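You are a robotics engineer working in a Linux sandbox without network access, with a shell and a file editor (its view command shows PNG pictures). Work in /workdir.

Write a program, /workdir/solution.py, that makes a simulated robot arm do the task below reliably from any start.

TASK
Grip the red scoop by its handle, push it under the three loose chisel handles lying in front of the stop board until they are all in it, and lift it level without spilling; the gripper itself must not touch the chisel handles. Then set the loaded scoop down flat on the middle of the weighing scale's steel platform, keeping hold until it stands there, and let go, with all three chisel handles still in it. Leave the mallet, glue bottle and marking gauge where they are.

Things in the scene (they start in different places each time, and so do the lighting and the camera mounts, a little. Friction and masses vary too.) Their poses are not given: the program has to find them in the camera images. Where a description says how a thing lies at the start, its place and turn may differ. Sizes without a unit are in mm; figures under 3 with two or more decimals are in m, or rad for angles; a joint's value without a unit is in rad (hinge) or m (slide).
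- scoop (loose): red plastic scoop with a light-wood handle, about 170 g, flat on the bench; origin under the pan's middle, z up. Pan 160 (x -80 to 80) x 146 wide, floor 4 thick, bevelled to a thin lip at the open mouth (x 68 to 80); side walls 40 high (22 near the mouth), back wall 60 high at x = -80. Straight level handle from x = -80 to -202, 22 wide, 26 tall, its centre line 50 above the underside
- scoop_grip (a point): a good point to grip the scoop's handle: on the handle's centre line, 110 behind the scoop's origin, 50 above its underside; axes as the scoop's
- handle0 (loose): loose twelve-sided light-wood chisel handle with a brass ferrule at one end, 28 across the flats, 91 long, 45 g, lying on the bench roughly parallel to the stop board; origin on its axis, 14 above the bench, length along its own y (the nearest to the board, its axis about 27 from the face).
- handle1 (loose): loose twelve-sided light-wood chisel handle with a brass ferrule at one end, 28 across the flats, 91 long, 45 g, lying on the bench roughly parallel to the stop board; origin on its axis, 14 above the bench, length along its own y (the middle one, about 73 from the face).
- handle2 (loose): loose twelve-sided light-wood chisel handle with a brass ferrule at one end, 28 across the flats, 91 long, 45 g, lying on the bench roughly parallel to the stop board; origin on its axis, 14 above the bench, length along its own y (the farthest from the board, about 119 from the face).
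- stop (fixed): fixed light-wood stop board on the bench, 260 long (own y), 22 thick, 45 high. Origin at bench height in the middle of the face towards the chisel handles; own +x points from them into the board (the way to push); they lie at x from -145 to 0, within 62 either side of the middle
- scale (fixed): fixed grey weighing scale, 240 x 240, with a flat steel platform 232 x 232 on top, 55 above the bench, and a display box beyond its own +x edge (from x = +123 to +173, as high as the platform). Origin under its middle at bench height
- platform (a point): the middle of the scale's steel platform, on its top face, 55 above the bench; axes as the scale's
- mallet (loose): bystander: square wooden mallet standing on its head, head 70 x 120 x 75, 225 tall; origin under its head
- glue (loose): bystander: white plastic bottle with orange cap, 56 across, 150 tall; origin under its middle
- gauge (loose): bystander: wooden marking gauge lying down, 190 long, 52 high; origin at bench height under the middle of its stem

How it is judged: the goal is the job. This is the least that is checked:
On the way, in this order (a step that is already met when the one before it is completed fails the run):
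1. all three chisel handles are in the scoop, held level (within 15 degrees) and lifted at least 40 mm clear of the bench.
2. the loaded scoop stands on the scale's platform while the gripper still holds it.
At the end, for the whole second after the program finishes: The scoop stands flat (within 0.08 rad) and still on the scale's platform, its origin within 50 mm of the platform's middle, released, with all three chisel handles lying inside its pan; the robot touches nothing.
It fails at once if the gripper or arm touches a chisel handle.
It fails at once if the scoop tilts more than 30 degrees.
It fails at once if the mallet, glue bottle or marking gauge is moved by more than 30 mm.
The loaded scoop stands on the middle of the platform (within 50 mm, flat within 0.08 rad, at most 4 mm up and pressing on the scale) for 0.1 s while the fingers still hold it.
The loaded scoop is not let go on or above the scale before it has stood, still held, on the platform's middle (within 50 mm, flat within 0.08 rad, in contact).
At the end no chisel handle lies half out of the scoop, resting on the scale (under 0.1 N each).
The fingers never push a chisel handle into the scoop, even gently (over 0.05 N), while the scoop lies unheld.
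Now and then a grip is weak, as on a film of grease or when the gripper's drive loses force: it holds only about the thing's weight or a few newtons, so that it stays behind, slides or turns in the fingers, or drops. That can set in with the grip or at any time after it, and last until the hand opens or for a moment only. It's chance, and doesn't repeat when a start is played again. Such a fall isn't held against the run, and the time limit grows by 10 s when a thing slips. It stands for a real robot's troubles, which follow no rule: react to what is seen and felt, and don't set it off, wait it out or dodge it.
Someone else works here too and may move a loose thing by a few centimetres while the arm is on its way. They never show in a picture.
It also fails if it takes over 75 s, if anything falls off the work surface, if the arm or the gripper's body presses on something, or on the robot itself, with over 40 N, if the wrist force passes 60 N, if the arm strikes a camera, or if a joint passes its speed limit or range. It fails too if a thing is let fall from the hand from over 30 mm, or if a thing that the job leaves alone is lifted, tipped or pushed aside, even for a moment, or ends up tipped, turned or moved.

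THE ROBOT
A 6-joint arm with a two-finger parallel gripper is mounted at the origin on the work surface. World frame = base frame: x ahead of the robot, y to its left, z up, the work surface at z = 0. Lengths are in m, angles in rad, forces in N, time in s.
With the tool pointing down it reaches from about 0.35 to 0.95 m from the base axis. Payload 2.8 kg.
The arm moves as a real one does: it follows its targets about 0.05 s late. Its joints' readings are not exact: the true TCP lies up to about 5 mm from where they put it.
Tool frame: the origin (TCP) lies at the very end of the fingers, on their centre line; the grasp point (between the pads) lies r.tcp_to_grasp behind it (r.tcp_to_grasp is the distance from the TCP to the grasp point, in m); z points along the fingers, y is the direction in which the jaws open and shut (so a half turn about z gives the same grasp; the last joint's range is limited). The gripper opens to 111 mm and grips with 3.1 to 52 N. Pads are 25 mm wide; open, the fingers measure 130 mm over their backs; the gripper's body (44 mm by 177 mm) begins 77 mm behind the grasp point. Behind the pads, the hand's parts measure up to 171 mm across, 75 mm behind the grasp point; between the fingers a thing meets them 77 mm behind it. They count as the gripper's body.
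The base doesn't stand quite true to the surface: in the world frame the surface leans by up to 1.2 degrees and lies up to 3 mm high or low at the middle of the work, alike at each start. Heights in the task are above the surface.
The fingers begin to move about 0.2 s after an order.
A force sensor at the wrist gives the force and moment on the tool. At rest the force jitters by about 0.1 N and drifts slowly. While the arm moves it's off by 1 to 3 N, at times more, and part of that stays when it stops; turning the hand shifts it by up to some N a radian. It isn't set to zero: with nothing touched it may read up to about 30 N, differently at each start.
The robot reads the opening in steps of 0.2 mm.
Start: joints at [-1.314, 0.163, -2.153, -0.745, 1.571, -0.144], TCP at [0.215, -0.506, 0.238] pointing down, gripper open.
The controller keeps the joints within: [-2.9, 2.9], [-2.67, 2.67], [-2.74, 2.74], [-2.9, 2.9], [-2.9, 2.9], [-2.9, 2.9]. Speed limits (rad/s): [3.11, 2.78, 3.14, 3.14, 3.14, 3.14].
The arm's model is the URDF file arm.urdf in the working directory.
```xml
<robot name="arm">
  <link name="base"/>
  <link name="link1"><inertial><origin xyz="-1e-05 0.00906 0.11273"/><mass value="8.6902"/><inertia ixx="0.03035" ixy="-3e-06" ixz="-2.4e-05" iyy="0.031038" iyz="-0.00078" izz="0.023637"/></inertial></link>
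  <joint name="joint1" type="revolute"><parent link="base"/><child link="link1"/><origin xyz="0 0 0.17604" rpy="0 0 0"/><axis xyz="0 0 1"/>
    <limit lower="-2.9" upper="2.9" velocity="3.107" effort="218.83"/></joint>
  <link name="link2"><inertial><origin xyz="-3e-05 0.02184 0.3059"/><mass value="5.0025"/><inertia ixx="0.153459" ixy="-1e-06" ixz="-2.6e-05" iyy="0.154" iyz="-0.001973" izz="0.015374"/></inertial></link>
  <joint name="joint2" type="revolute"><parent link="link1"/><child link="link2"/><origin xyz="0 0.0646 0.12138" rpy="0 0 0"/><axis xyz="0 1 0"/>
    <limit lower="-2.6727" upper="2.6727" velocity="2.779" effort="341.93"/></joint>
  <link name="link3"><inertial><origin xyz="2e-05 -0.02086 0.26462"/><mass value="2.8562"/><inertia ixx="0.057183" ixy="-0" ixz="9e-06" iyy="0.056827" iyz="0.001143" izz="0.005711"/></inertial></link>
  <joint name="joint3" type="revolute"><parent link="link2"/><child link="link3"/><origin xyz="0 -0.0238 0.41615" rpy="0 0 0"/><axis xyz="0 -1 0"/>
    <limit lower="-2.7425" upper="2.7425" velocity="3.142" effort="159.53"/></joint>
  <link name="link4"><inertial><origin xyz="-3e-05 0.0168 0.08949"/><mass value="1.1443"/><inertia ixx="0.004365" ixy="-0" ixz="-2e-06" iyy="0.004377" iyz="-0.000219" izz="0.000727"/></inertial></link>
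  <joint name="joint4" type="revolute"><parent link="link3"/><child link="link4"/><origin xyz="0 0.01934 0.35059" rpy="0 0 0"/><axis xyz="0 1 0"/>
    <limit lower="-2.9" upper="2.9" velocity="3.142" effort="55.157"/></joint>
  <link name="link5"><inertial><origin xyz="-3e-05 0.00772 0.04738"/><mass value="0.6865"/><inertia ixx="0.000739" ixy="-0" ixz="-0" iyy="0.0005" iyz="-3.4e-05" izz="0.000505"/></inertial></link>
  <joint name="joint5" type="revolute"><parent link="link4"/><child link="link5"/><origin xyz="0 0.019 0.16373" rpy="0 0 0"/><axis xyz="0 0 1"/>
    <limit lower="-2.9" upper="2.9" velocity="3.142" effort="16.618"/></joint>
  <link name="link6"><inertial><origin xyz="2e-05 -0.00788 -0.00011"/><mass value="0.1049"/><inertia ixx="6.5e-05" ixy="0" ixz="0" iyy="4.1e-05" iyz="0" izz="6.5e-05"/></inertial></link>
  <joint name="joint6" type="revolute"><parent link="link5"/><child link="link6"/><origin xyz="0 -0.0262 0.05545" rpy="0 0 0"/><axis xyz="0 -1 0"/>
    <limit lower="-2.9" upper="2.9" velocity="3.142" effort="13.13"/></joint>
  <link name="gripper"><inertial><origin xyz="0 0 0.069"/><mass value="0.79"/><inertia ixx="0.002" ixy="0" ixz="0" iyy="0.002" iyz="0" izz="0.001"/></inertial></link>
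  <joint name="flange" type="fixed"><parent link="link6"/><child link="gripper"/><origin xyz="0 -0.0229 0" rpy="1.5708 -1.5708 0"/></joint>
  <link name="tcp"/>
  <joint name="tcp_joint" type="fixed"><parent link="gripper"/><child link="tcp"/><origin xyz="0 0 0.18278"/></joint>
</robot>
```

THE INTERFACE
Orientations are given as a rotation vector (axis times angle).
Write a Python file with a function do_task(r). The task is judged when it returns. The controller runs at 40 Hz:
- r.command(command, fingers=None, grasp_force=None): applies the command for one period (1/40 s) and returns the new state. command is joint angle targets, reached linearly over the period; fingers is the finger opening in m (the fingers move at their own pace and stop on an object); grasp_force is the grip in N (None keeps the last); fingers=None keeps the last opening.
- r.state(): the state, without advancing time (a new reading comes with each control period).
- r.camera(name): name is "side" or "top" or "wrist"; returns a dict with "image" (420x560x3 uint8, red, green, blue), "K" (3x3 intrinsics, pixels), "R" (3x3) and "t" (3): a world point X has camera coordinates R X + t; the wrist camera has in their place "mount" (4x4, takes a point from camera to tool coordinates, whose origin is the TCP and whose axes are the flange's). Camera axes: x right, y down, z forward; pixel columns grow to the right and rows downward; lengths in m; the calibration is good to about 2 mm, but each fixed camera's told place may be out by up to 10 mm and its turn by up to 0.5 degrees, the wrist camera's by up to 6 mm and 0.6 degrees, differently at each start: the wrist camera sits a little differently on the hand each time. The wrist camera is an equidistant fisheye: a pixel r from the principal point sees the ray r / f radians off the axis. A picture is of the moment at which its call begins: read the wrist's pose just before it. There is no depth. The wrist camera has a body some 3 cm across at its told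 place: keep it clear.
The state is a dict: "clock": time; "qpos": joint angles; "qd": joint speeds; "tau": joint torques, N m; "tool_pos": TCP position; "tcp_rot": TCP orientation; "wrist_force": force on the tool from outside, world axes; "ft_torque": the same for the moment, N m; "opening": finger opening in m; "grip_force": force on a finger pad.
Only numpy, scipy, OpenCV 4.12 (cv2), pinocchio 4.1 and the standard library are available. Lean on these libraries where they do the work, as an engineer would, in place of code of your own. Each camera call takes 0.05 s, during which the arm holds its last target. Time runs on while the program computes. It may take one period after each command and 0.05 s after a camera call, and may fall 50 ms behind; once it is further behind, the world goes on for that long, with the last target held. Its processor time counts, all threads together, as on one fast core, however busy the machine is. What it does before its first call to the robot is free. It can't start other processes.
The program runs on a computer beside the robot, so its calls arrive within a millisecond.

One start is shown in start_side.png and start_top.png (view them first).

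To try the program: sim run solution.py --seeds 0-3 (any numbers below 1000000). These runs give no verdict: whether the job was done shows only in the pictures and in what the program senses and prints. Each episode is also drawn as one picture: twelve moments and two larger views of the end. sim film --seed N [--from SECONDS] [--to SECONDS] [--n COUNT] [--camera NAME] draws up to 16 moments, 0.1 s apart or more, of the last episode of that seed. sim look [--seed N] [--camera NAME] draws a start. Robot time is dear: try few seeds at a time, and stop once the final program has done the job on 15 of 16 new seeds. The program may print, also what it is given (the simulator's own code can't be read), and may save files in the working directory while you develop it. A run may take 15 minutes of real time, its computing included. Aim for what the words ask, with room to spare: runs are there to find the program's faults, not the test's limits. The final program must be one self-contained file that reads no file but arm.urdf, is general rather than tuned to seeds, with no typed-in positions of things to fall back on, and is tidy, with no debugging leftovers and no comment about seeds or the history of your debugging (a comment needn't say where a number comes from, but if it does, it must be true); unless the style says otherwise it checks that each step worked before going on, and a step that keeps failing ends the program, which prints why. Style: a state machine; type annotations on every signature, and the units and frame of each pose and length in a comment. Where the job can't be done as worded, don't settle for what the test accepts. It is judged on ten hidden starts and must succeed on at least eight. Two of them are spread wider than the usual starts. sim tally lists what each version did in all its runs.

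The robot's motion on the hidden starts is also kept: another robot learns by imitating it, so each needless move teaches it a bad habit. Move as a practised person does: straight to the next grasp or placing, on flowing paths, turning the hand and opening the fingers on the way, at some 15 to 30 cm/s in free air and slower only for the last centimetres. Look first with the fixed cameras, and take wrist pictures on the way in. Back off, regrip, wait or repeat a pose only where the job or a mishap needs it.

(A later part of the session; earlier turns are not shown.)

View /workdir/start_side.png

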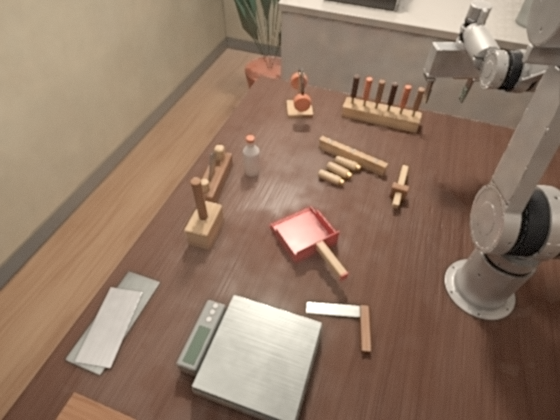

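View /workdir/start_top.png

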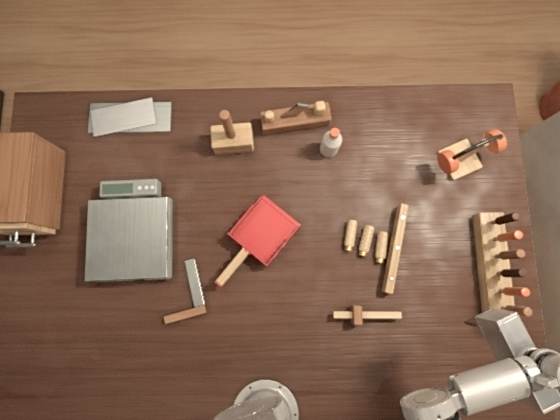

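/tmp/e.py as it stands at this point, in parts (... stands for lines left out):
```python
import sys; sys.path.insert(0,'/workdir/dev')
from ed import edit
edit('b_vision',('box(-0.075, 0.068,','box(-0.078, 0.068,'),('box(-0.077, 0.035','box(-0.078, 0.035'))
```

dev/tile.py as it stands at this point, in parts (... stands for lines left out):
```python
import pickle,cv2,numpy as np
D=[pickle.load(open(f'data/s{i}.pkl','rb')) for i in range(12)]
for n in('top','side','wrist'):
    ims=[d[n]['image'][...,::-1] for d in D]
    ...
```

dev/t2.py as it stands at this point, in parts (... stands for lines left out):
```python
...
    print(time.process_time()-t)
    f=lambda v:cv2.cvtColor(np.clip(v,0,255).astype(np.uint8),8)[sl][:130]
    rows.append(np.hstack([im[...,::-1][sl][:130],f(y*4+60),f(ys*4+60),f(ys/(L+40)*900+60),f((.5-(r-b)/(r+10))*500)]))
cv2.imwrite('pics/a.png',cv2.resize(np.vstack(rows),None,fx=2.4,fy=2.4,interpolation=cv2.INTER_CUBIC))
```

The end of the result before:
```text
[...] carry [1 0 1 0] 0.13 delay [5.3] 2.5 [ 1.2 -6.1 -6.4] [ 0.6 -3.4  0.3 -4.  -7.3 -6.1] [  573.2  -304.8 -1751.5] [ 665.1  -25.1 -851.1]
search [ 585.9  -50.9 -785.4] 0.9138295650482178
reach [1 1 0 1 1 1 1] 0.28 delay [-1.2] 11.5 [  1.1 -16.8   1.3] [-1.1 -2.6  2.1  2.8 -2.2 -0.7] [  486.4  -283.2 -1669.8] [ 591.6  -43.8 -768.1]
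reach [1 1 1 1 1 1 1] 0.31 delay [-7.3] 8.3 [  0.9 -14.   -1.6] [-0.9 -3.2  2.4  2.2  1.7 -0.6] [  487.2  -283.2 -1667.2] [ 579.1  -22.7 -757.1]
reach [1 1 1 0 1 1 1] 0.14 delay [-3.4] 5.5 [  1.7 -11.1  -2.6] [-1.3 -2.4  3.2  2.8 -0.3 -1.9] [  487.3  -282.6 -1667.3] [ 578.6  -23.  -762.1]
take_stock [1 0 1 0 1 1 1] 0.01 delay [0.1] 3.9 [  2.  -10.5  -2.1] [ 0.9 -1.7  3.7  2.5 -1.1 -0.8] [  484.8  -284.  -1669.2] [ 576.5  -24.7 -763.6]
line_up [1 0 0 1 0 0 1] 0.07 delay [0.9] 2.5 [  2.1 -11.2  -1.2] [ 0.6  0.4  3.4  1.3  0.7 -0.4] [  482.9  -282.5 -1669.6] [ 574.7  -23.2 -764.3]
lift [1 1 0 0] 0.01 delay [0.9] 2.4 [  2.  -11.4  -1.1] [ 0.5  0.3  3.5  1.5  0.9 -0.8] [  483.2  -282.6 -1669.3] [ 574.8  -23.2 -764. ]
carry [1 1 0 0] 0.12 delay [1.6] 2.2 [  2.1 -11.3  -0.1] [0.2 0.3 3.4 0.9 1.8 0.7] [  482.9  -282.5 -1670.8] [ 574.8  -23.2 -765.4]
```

```bash
cd /workdir; cat > /tmp/e.py <<'E'
import sys; sys.path.insert(0,'/workdir/dev')
from ed import edit
edit('c_robot',
('X, Y, Z, YAW','''JOINT_LAG = 0.045  # s by which the joints follow their targets
JOINT_DEADBAND = np.array([3.6, 4.0, 3.6, 4.0, 1.5, 1.2]) * 1e-3  # rad of lead that a joint needs to overcome its friction
X, Y, Z, YAW'''),
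('''        self.joints = np.array(self.state["qpos"])  # rad, as last commanded
''','''        self.joints = np.array(self.state["qpos"])  # rad, as last wanted
        self.expected = self.joints.copy()  # rad, where the joints should have got to
        self.directions = np.zeros(6)  # from -1 to 1, the way each joint last turned
        self.trim = np.zeros(6)  # rad, added to the targets to remove what error remains
'''),
(('    def stop_at_contact','    def _weigh'),'''    def stop_at_contact(self) -> None:
        """Drop all strokes and stay where the hand is, which is a little behind where it was commanded."""
        self.base, self.strokes = self.stance_of(self.tool, self.stance[YAW]), []
        self.joints, self.expected = np.array(self.state["qpos"]), np.array(self.state["qpos"])

    def solve(self, stance: Array, joints: Array, rounds: int) -> Array:
        """Joint angles (rad) for a stance, starting from those given; NaN if it is out of reach."""
        target, error = self.tool_of(stance), np.zeros(6)
        for _ in range(rounds):
            jacobian = pin.computeFrameJacobian(self.model, self.data, joints, self.tcp, pin.LOCAL_WORLD_ALIGNED)
            now = pin.updateFramePlacement(self.model, self.data, self.tcp)
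            error = np.r_[target[:3, 3] - now.translation, pin.log3(target[:3, :3] @ now.rotation.T)]
            step = jacobian.T @ np.linalg.solve(jacobian @ jacobian.T + 1e-5 * np.eye(6), error)
            joints = joints + step / max(1.0, np.abs(step).max() / 0.4)
        return joints if np.abs(error).max() < 0.01 else np.full(6, np.nan)

    def room(self, stances: Array) -> float:
        """Least room (m; 0.3 m to the rad) that the joints and the low-slung fourth hub have along a row of stances."""
        joints, least = self.joints, np.inf
        for stance in stances:
            joints = self.solve(stance, joints, 7)
            if np.isnan(joints).any():
                return -np.inf
            hub = self.data.oMi[4].translation
            limit = 0.3 * (self.model.upperPositionLimit - np.abs(joints) - 0.08).min()
            least = min(least, limit, hub[2] - 0.12, np.hypot(*hub[:2]) - 0.17)
        return least

    def tick(self) -> None:
        """Command one control period."""
        self.time += PERIOD
        self.base = self.base + sum(stroke.at(stroke.end) for stroke in self.strokes if stroke.end <= self.time + 1e-9)
        self.strokes = [stroke for stroke in self.strokes if stroke.end > self.time + 1e-9]
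        joints = self.solve(self.stance, self.joints, 3)
        if not (np.abs(joints) < self.model.upperPositionLimit - 0.02).all():
            raise Failure("the hand's path leaves the arm's reach")
        step = joints - self.joints
        step /= max(1.0, np.max(np.abs(step) / (0.7 * PERIOD * self.model.velocityLimit)))
        self.directions = np.clip(self.directions + step / 0.0008, -1, 1)
        before = self.state["clock"]
        self.state = self.robot.command(self.joints + step + JOINT_DEADBAND * self.directions + self.trim, self.opening, self.grip_force)
        elapsed = self.state["clock"] - before
        for target, span in ((self.joints, max(elapsed - PERIOD, 0.0)), (self.joints + 0.55 * step, PERIOD)):
            self.expected = target + (self.expected - target) * np.exp(-span / JOINT_LAG)
        self.joints = self.joints + step
        self.trim = np.clip(self.trim + 0.2 * (self.expected - self.state["qpos"]), -2 * JOINT_DEADBAND, 2 * JOINT_DEADBAND)
        self._weigh(elapsed)

'''),
('''    margin: float  # m, the gap wanted
''','''    margin: float  # m, the gap wanted
    rounding: float = 0.0  # m added all round the rectangle
'''),
('        self.obstacles = obstacles\n','        self.obstacles = obstacles\n        self.margins = np.array([obstacle.margin for obstacle in obstacles])  # m\n'),
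('''lattice(box(-0.022, 0.022, -0.089, 0.089, -0.17, -0.086), 0.046),''','''lattice(box(-0.022, 0.022, -0.089, 0.089, -0.088, -0.088), 0.023),
                          lattice(box(-0.022, 0.022, -0.089, 0.089, -0.17, -0.125), 0.046),
                          box(-0.018, 0.018, -0.05, 0.05, -0.075, -0.075),'''),
(('    def slack','    def route'),'''    def gaps(self, stances: Array) -> Array:
        """The gap (m) at each stance (rows) to each obstacle (columns)."""
        axes = Rotation.from_euler("ZYX", stances[:, YAW:]).as_matrix()
        points = apply(self.world_to_bench, self.points @ axes.transpose(0, 2, 1) + stances[:, None, :3])
        east, north, up = np.moveaxis(points, -1, 0).astype(np.float32, order="C")
        columns = []
        for obstacle in self.obstacles:
            x, y, yaw = obstacle.where.astype(np.float32)
            x0, x1, y0, y1 = obstacle.rect
            along = (east - x) * np.cos(yaw) + (north - y) * np.sin(yaw)
            across = (north - y) * np.cos(yaw) - (east - x) * np.sin(yaw)
            level = distance(np.maximum(x0 - along, along - x1), np.maximum(y0 - across, across - y1)) - obstacle.rounding
            columns.append(distance(level, up - obstacle.height).min(1))
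        return np.column_stack(columns)

'''),
('class Planner:','''def distance(first: Array, second: Array) -> Array:
    """Signed distance (m) from a corner, given how far beyond each of its two sides a point lies."""
    farther = np.maximum(first, second)
    return np.where(np.minimum(first, second) > 0, np.sqrt(first * first + second * second), farther)


class Planner:'''),
('def travel_time(distance: float,','def travel_time(length: float,'),('over a distance (m or rad)','over a length (m or rad)'),('abs(distance) / speed','abs(length) / speed'),
('        allowed = np.minimum(self.slack(np.array([start, goal])).min(0) - 0.002, 0.0)\n','        ends = np.array([start, goal])\n        end_gaps = self.gaps(ends)\n'),
(('        best, best_slack = [], -np.inf','    @staticmethod'),'''        best, best_slack, best_gaps = [], -np.inf, end_gaps
        for rise, (_, span), swing in choices:
            strokes = self._strokes(goal - start, max(goal[Z] - start[Z], 0) + rise, swing, span, speed, ramp)
            times = np.linspace(0, max(stroke.end for stroke in strokes), 36)
            stances = start + sum(stroke.at(times) for stroke in strokes)
            gaps = self.gaps(stances)
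            # Near an end that is itself tight, the full margin cannot be asked for.
            away = np.linalg.norm((stances - ends[:, None])[..., [X, Y, YAW]] * (1, 1, 0.15), axis=2)
            wanted = np.minimum((end_gaps[:, None] - 0.003 + 0.15 * away[..., None]).min(0), self.margins)
            slack = (gaps - wanted).min()
            if slack >= 0:
                return strokes
            if slack > best_slack:
                best, best_slack, best_gaps = strokes, slack, gaps
        if (best_gaps.min(0) < np.minimum(end_gaps.min(0) - 0.004, 0.002)).any():
            raise Failure("there is no clear way for the scoop")
        return best

'''),
)
edit('d_task',
('''        self.bystanders: dict[str, Array] = {}  # x, y (m), yaw (rad), bench frame
''',''),
(('        self.push_pitch = PUSH_PITCH','\n    def run'),'''        self.lip_way = np.zeros((0, 4))  # the push: x, y (m), heading and pitch (rad) of the lip, stop board's frame
'''),
('''    def stance_at_lip(self, lip: Sequence[float], height: float, pitch: float) -> Array:
        """The stance with the lip's middle at x, y, heading (stop board's frame), `height` (m) up, pitched (rad)."""
        return self.stance_for(planar(*self.belief["stop"]) @ planar(*lip) @ pose((0, 0, height), (0, pitch, 0)) @ pose((-LIP_X, 0, 0)))''',
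'''    def stance_at_lip(self, lip: Sequence[float], height: float = 0.0) -> Array:
        """The stance with the lip's middle at x, y, heading and pitch (stop board's frame), `height` (m) above the bench."""
        at_lip = planar(*self.belief["stop"]) @ planar(*lip[:3]) @ pose((0, 0, height), (0, lip[3], 0))
        return self.stance_for(at_lip @ pose((-LIP_X, 0, 0)))'''),
(('    def planner(self)','    def set_off'),'''    def planner(self, pushing: bool = False) -> Planner:
        """A planner for the things as now known; while `pushing`, the board and the chisel handles are not in the way."""
        belief, axis = self.belief, (0.0, 0.0, 0.0, 0.0)
        margin = 0.016 if pushing else 0.025
        obstacles = [
            Obstacle(belief["mallet"], FOOTPRINTS["mallet"], 0.075, margin), Obstacle(belief["mallet"], axis, 0.225, margin, 0.018),
            Obstacle(belief["glue"], axis, 0.112, margin, 0.028), Obstacle(belief["glue"], axis, 0.15, margin, 0.018),
            Obstacle(belief["gauge"], FOOTPRINTS["gauge"], 0.04, margin), Obstacle(belief["gauge"], FOOTPRINTS["fence"], 0.052, margin),
            Obstacle(belief["scale"], FOOTPRINTS["scale"], PLATFORM_HEIGHT, 0.008),
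            Obstacle(belief["scale"], FOOTPRINTS["display"], PLATFORM_HEIGHT, 0.008)]
        if not pushing:
            obstacles.append(Obstacle(belief["stop"], FOOTPRINTS["stop"], BOARD_HEIGHT, 0.008))
            obstacles += [Obstacle(belief[name], FOOTPRINTS["chisel"], 2 * CHISEL_RADIUS, 0.008) for name in self.loose_chisels()]
        return Planner(self.arm, belief.bench(), obstacles)

'''),
(('        self.bystanders = search_bystanders(belief, top, side)','    def grip_stance'),'''        self.locate_bystanders(top, side)
        self.first_top = top
        self.lean_hand(max(HAND_LEANS, key=self.rate_lean))
        return State.REACH

    def lean_hand(self, lean: float) -> None:
        self.arm.lean_hand(lean)
        self.belief.intended_hold = self.arm.intended_hold

    def rate_lean(self, lean: float) -> float:
        """How far (m) the room for the arm, and past the other things, falls short with the hand so leant (rad); 0 if not at all."""
        self.lean_hand(lean)
        slack = self.plan_push()
        grip, push = self.grip_stance(), [self.stance_at_lip(lip) for lip in self.lip_way[::13]]
        tipped = push[-1] + change(z=CARRY_HEIGHT, pitch=SEATING_PITCH - self.lip_way[-1, 3])
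        way_in = self.arm.goal + np.linspace(0, 1, 9)[:, None] ** 2 * change(z=(grip - self.arm.goal)[Z]) + arc(self.arm.goal, grip, 9)
        return min(slack, self.arm.room(np.vstack([way_in, push, tipped])), 0.0)

'''),
('''        duration = max(travel_time(np.linalg.norm(delta[:2]), 0.28, 0.6), travel_time(delta[YAW], 1.3, 0.4))''','''        across = arc(arm.goal, arm.goal + delta, 41)
        duration = max(travel_time(path_length(across), 0.29, 0.6), travel_time(delta[YAW], 1.3, 0.4))'''),
('arm.add(delta * [1, 1, 0, 1, 1, 1], duration','arm.add(across, duration'),
('''            self.belief.fit(self.look("wrist"), "stop", 10)
''','''            self.passing = self.look("wrist")
            self.belief.fit(self.passing, "stop", 18)
'''.replace('self.passing = self.look("wrist")\n            self.belief.fit(self.passing,','self.belief.fit(self.look("wrist"),')),
('self.belief.fit(wrist, "stop", 6)','self.belief.fit(wrist, "stop", 10)'),
('self.follow_bystanders(self.top, side)','self.locate_bystanders(self.top, side)'),
(('    def follow_bystanders','    def take_stock'),''),
('    def locate_scoop','''    def locate_bystanders(self, top: Picture, side: Picture) -> None:
        """Find the bystanders, or follow those that have since been moved, as far as the arm does not hide them."""
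        belief = self.belief
        for name, (where, score) in search_bystanders(belief, top, side).items():
            if name not in belief.placed:
                require(name, (where, score), 0.2)
            elif score < 0.45 or not 0.016 < np.linalg.norm((where - belief[name])[:2]) < 0.06:
                continue
            belief.forget(name, where, (0.008, 0.008, 0.2))
            for picture in (top, side):
                belief.fit(picture, name, 5, 0.5)

    def locate_scoop'''),
('''        self.lip_path = path_to_board(self.push_start())
        return State.LINE_UP
''','''        for name in ("mallet", "glue"):
            self.belief.fit(wrist, name, 8)
        self.plan_push()
        if self.planner(pushing=True).gaps(np.array([self.stance_at_lip(lip) for lip in self.lip_way[::3]])).min() < 0.001:
            raise Failure("there is no room for the scoop behind the chisel handles")
        return State.LINE_UP

    def plan_push(self) -> float:
        """Choose the plainest way to the board that passes the other things; returns the gap less that wanted (m).

        A steeper scoop lifts its handle and the hand over what stands behind; one that starts askew swings them past it.
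        """
        planner, start = self.planner(pushing=True), self.push_start()
        choices = product((PUSH_PITCH, 0.08, 0.12, 0.16, 0.2), (False, True), (0.0, 0.08, -0.08, 0.16, -0.16, 0.24, -0.24))
        best_slack = -np.inf
        for pitch, stays_steep, skew in sorted(choices, key=lambda c: c[0] * (1.2 if c[1] else 1.0) + 1.1 * abs(c[2])):
            way = way_to_board(start, pitch, pitch if stays_steep else PUSH_PITCH, skew)
            slack = (planner.gaps(np.array([self.stance_at_lip(lip) for lip in way[::3]])) - planner.margins).min()
            if slack > best_slack + 0.001 or slack >= 0:
                self.lip_way, best_slack = way, slack
            if slack >= 0:
                break
        return float(best_slack)
'''),
(('        planner = self.planner()\n        pitches','        near = '),'''        start = self.stance_at_lip(self.lip_way[0], LANDING_GAP)
'''),
('self.set_off(planner.route(arm.goal, start','self.set_off(self.planner().route(arm.goal, start'),
('self.stance_at_lip(self.lip_path[0], LANDING_GAP, self.push_pitch)','self.stance_at_lip(self.lip_way[0], LANDING_GAP)'),
(('        shares = np.linspace(0, 1, len(self.lip_path))','        forward, start'),'''        # The lip sinks a little on the way, which the pads take up, so that it stays on the bench.
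        stances = np.array([self.stance_at_lip(*entry) for entry in zip(self.lip_way, np.linspace(0, -0.0015, len(self.lip_way)))])
        self.belief.placed -= set(CHISELS)
        arm.add(stances - stances[0], travel_time(path_length(stances), 0.1, 0.45), 0.0, 0.45)
'''),
('''        arm.add(0.0035 * backward, 0.2)  # frees the lip from the board
        arm.add(tipping - tipping[0], 0.6, 0.08)
        arm.add(0.025 * backward, 0.35, 0.45)''','''        tipped = 0.1 + travel_time(pitch - SEATING_PITCH, 0.8, 0.3)  # s
        arm.add(0.004 * backward, 0.2)  # frees the lip from the board
        arm.add(tipping - tipping[0], tipped - 0.1, 0.1)
        arm.add(0.025 * backward, 0.35, tipped - 0.22)'''),
('0.8, 0.43)\n        self.trail','0.9, 0.2)\n        arm.add(change(), 0.35, tipped + 0.13)  # time for the load to roll\n        self.trail'),
('''        planner = self.planner()
        gaps = (planner.slack(flat) + [obstacle.margin for obstacle in planner.obstacles]).min(1)
''','''        gaps = self.planner().gaps(flat).min(1)
'''),
('''        distance = np.linalg.norm(delta[:2])
        across = travel_time(distance, 0.3, 0.25)''','''        length = np.linalg.norm(delta[:2])
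        across = travel_time(length, 0.3, 0.25)'''),('if distance > 0.01 else','if length > 0.01 else'),
('''        distance = max(np.linalg.norm(delta[:3]), 0.1 * np.abs(delta[3:]).max())
        self.arm.add(delta, max(self.arm.time_left, travel_time(distance, 0.2, 0.3)))
        return float(distance)''','''        size = max(np.linalg.norm(delta[:3]), 0.1 * np.abs(delta[3:]).max())
        self.arm.add(delta, max(self.arm.time_left, travel_time(size, 0.2, 0.3)))
        return float(size)'''),
('direction: Array, distance: float,','direction: Array, length: float,'),('up to `distance` (m)','up to `length` (m)'),('direction * distance, 0, 0, 0], distance / CREEP','direction * length, 0, 0, 0], length / CREEP'),
('GRIP_FORCE = 50.0','HAND_LEANS = np.radians((25, 19, 12, 4))  # back from the pan; the more, the better the wrist camera sees the lip\nGRIP_FORCE = 50.0'),
(('def path_to_board','def do_task'),'''def arc(start: Array, goal: Array, count: int) -> Array:
    """Changes of stance that swing round the robot's base from `start` to `goal`, all but the height."""
    shares = np.linspace(0, 1, count)
    path = np.outer(shares, (goal - start) * [1, 1, 0, 1, 1, 1])
    first, last = complex(*start[:2]), complex(*goal[:2])
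    spiral = first * (last / first) ** shares - first
    path[:, X], path[:, Y] = spiral.real, spiral.imag
    return path


def way_to_board(start: Array, first_pitch: float, last_pitch: float, skew: float) -> Array:
    """The lip's way from `start` (x, y, heading) to just short of the board, which it meets squarely.

    Rows of x, y (m), heading and pitch (rad) in the board's frame. The scoop starts turned by `skew` (rad) from its way.
    """
    x = np.linspace(min(start[0] - 0.055 * abs(skew), -0.006), -0.004, 40)
    straight_x = max(x[0] + 0.001, -0.11)  # from here on the lip runs straight
    end_y = np.clip(start[1], -0.085, 0.085) if start[0] < -0.2 else start[1]
    curve = CubicHermiteSpline([x[0], straight_x], [start[1], end_y], [np.tan(start[2]) if x[0] < -0.13 else 0.0, 0.0])
    along = np.minimum(x, straight_x)
    settled_x = max(x[0] + 0.001, -0.06)  # and by here it has its last heading and pitch
    unsettled = 0.5 + 0.5 * np.cos(np.interp(x, (max(x[0], min(-0.15, x[0] / 2)), settled_x), (0, np.pi)))
    return np.column_stack([x, curve(along), np.arctan(curve(along, 1)) + skew * unsettled,
                            last_pitch + (first_pitch - last_pitch) * unsettled])


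'''),
('''        self.lean_hand(max(HAND_LEANS, key=self.rate_lean))
''','''        ratings = []
        for lean in HAND_LEANS:
            ratings.append(self.rate_lean(lean))
            if ratings[-1] >= 0:
                break
        self.lean_hand(HAND_LEANS[np.argmax(np.array(ratings) - 0.002 * np.arange(len(ratings)))])
'''),
)
edit('c_robot',('class Arm:','''def path_length(stances: Array) -> float:
    """Length (m) of the grasp point's path through a row of stances."""
    return float(np.linalg.norm(np.diff(stances[:, :3], axis=0), axis=1).sum())


class Arm:'''),
('''        length = np.linalg.norm(np.diff(crossing[:, :2], axis=0), axis=1).sum()
        across = max(travel_time(length,''','''        across = max(travel_time(path_length(crossing),'''))
edit('b_vision',
(('def search_bystanders','    plan = Plan(belief, WORK_AREA, 0.007)'),'''def search_bystanders(belief: Belief, top: Picture, side: Picture) -> dict[str, tuple[Array, float]]:
    """Rough places (bench frame) of the mallet, the glue bottle and the marking gauge, each with its score."""
'''),
('mallet = require("mallet", plan.search(head, solid(FOOTPRINTS["mallet"], 0.025), turns(180, 15)), 0.25)','mallet = plan.search(head, solid(FOOTPRINTS["mallet"], 0.025), turns(180, 10))'),
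('require("glue bottle", plan.search(bottle, [(grown(FOOTPRINTS["glue"], -0.006), 1.0)], np.zeros(1)), 0.2)','plan.search(bottle, [(grown(FOOTPRINTS["glue"], -0.006), 1.0)], np.zeros(1))'),
('plan.within(mallet,','plan.within(mallet[0],'),
('require("marking gauge", plan.search(stem, solid(FOOTPRINTS["gauge"], 0.025, 2.0), turns(180, 7.5)), 0.2)','plan.search(stem, solid(FOOTPRINTS["gauge"], 0.025, 2.0), turns(180, 7.5))'),
('BYSTANDERS = ("mallet", "glue", "gauge")\n',''),
('["stop", "scoop", "scale"])','sorted(belief.placed - set(CHISELS)))'),
)
E
python /tmp/e.py; bash dev/build.sh
cat > dev/t3.py <<'E'
import sys; sys.path[:0]=['dev','.']
import draw,numpy as np,pickle,time,cv2,glob
import solution as S
np.set_printoptions(precision=2,suppress=True,linewidth=220)
class R:
    tcp_to_grasp=.0115
    def __init__(s,d): s.d=d
    def state(s): return s.d['state']
    def camera(s,n): return s.d[n]
sb=S.search_bystanders; sc=[]
def sb2(*a):
    o=sb(*a); sc[:]=[v[1] for v in o.values()]; return o
S.search_bystanders=sb2
fit=S.Belief.fit; bad=[]
def f2(s,p,n,*a):
    o=fit(s,p,n,*a)
    if not o: bad.append(p.name[0]+':'+n)
    return o
S.Belief.fit=f2
T=[]
def rep(P,st,strokes):
    t=np.linspace(0,max(s.end for s in strokes),80); X=st+sum(s.at(t) for s in strokes); G=P.gaps(X)*1e3
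    c=strokes[1].path; sw=np.linalg.norm((c[20]-c[-1]/2)[:2])
    return 'T%.1f rise%d sw%d by%d oth%d room%d'%(t[-1],strokes[0].path[2]*1e3,sw*1e3,G[:,:6].min(),G[:,6:].min(),J.arm.room(np.vstack([np.linspace(J.arm.stance_of(J.arm.tool,0),st,5),X[::8]])[4:])*1e3)
for i in (eval(sys.argv[1]) if len(sys.argv)>1 else range(40)):
    d=pickle.load(open(f'data/s{i}.pkl','rb')); bad.clear()
    try:
        t0=time.process_time(); J=S.Job(R(d)); J.survey(); t1=time.process_time()-t0; b=J.belief
        T.append(draw.overlay(S,b,J.first_top,d['top']['image'],b.placed,1)[70:350,80:460]); cv2.putText(T[-1],str(i),(5,20),0,.7,(0,255,0),2)
        lean=np.degrees(np.arcsin(abs(J.arm.tool_to_stance[0,2]))); g=J.grip_stance(); sl=J.plan_push(); w=J.lip_way
        t0=time.process_time(); P=J.planner(); s0=J.stance_at_lip(w[0],.003); r1=rep(P,g,P.route(g,s0,(0.015,0.04,0.065),.25,.5,((0,1),(.35,1),(0,.65)))); t2=time.process_time()-t0
        n=len(J.loose_chisels()); b.placed-=set(S.CHISELS); P=J.planner()
        s1=J.stance_at_lip((-0.025,w[-1,1],0,-.09),.067+.0144); be=np.arctan2(*b['scale'][1::-1]); s2=J.stance_on_scale(np.clip(s1[3],be-1.3,be+1.3),.012,-.09)
        t0=time.process_time(); r2=rep(P,s1,P.route(s1,s2,(0.,),.26,.8,((.35,1),(0,1),(.6,1)))); t3=time.process_time()-t0
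        print(i,n,np.array(sc),'lean %d push p%.2f-%.2f skew%.2f sl%d |'%(round(lean),w[0,3],w[-1,3],w[0,2],sl*1e3),r1,'|',r2,'| t %.1f %.1f %.1f'%(t1,t2,t3),*[x for x in bad if x!='t:glue'])
    except S.Failure as e: print(i,'FAIL',e)
while len(T)%5: T.append(T[0]*0)
cv2.imwrite('pics/a.png',np.vstack([np.hstack(T[k:k+5]) for k in range(0,len(T),5)]))
E
OMP_NUM_THREADS=1 python dev/t3.py
```

View /workdir/pics/a.png

```text
Traceback (most recent call last):
  File "/workdir/dev/t3.py", line 31, in <module>
    t0=time.process_time(); P=J.planner(); s0=J.stance_at_lip(w[0],.003); r1=rep(P,g,P.route(g,s0,(0.015,0.04,0.065),.25,.5,((0,1),(.35,1),(0,.65)))); t2=time.process_time()-t0
                                                                             ~~~^^^^^^^^^^^^^^^^^^^^^^^^^^^^^^^^^^^^^^^^^^^^^^^^^^^^^^^^^^^^^^^^^^^^^
  File "/workdir/dev/t3.py", line 24, in rep
    return 'T%.1f rise%d sw%d by%d oth%d room%d'%(t[-1],strokes[0].path[2]*1e3,sw*1e3,G[:,:6].min(),G[:,6:].min(),J.arm.room(np.vstack([np.linspace(J.arm.stance_of(J.arm.tool,0),st,5),X[::8]])[4:])*1e3)
           ~~~~~~~~~~~~~~~~~~~~~~~~~~~~~~~~~~~~~^~~~~~~~~~~~~~~~~~~~~~~~~~~~~~~~~~~~~~~~~~~~~~~~~~~~~~~~~~~~~~~~~~~~~~~~~~~~~~~~~~~~~~~~~~~~~~~~~~~~~~~~~~~~~~~~~~~~~~~~~~~~~~~~~~~~~~~~~~~~~~~~~~~~~~~~~~
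OverflowError: cannot convert float infinity to integer
```

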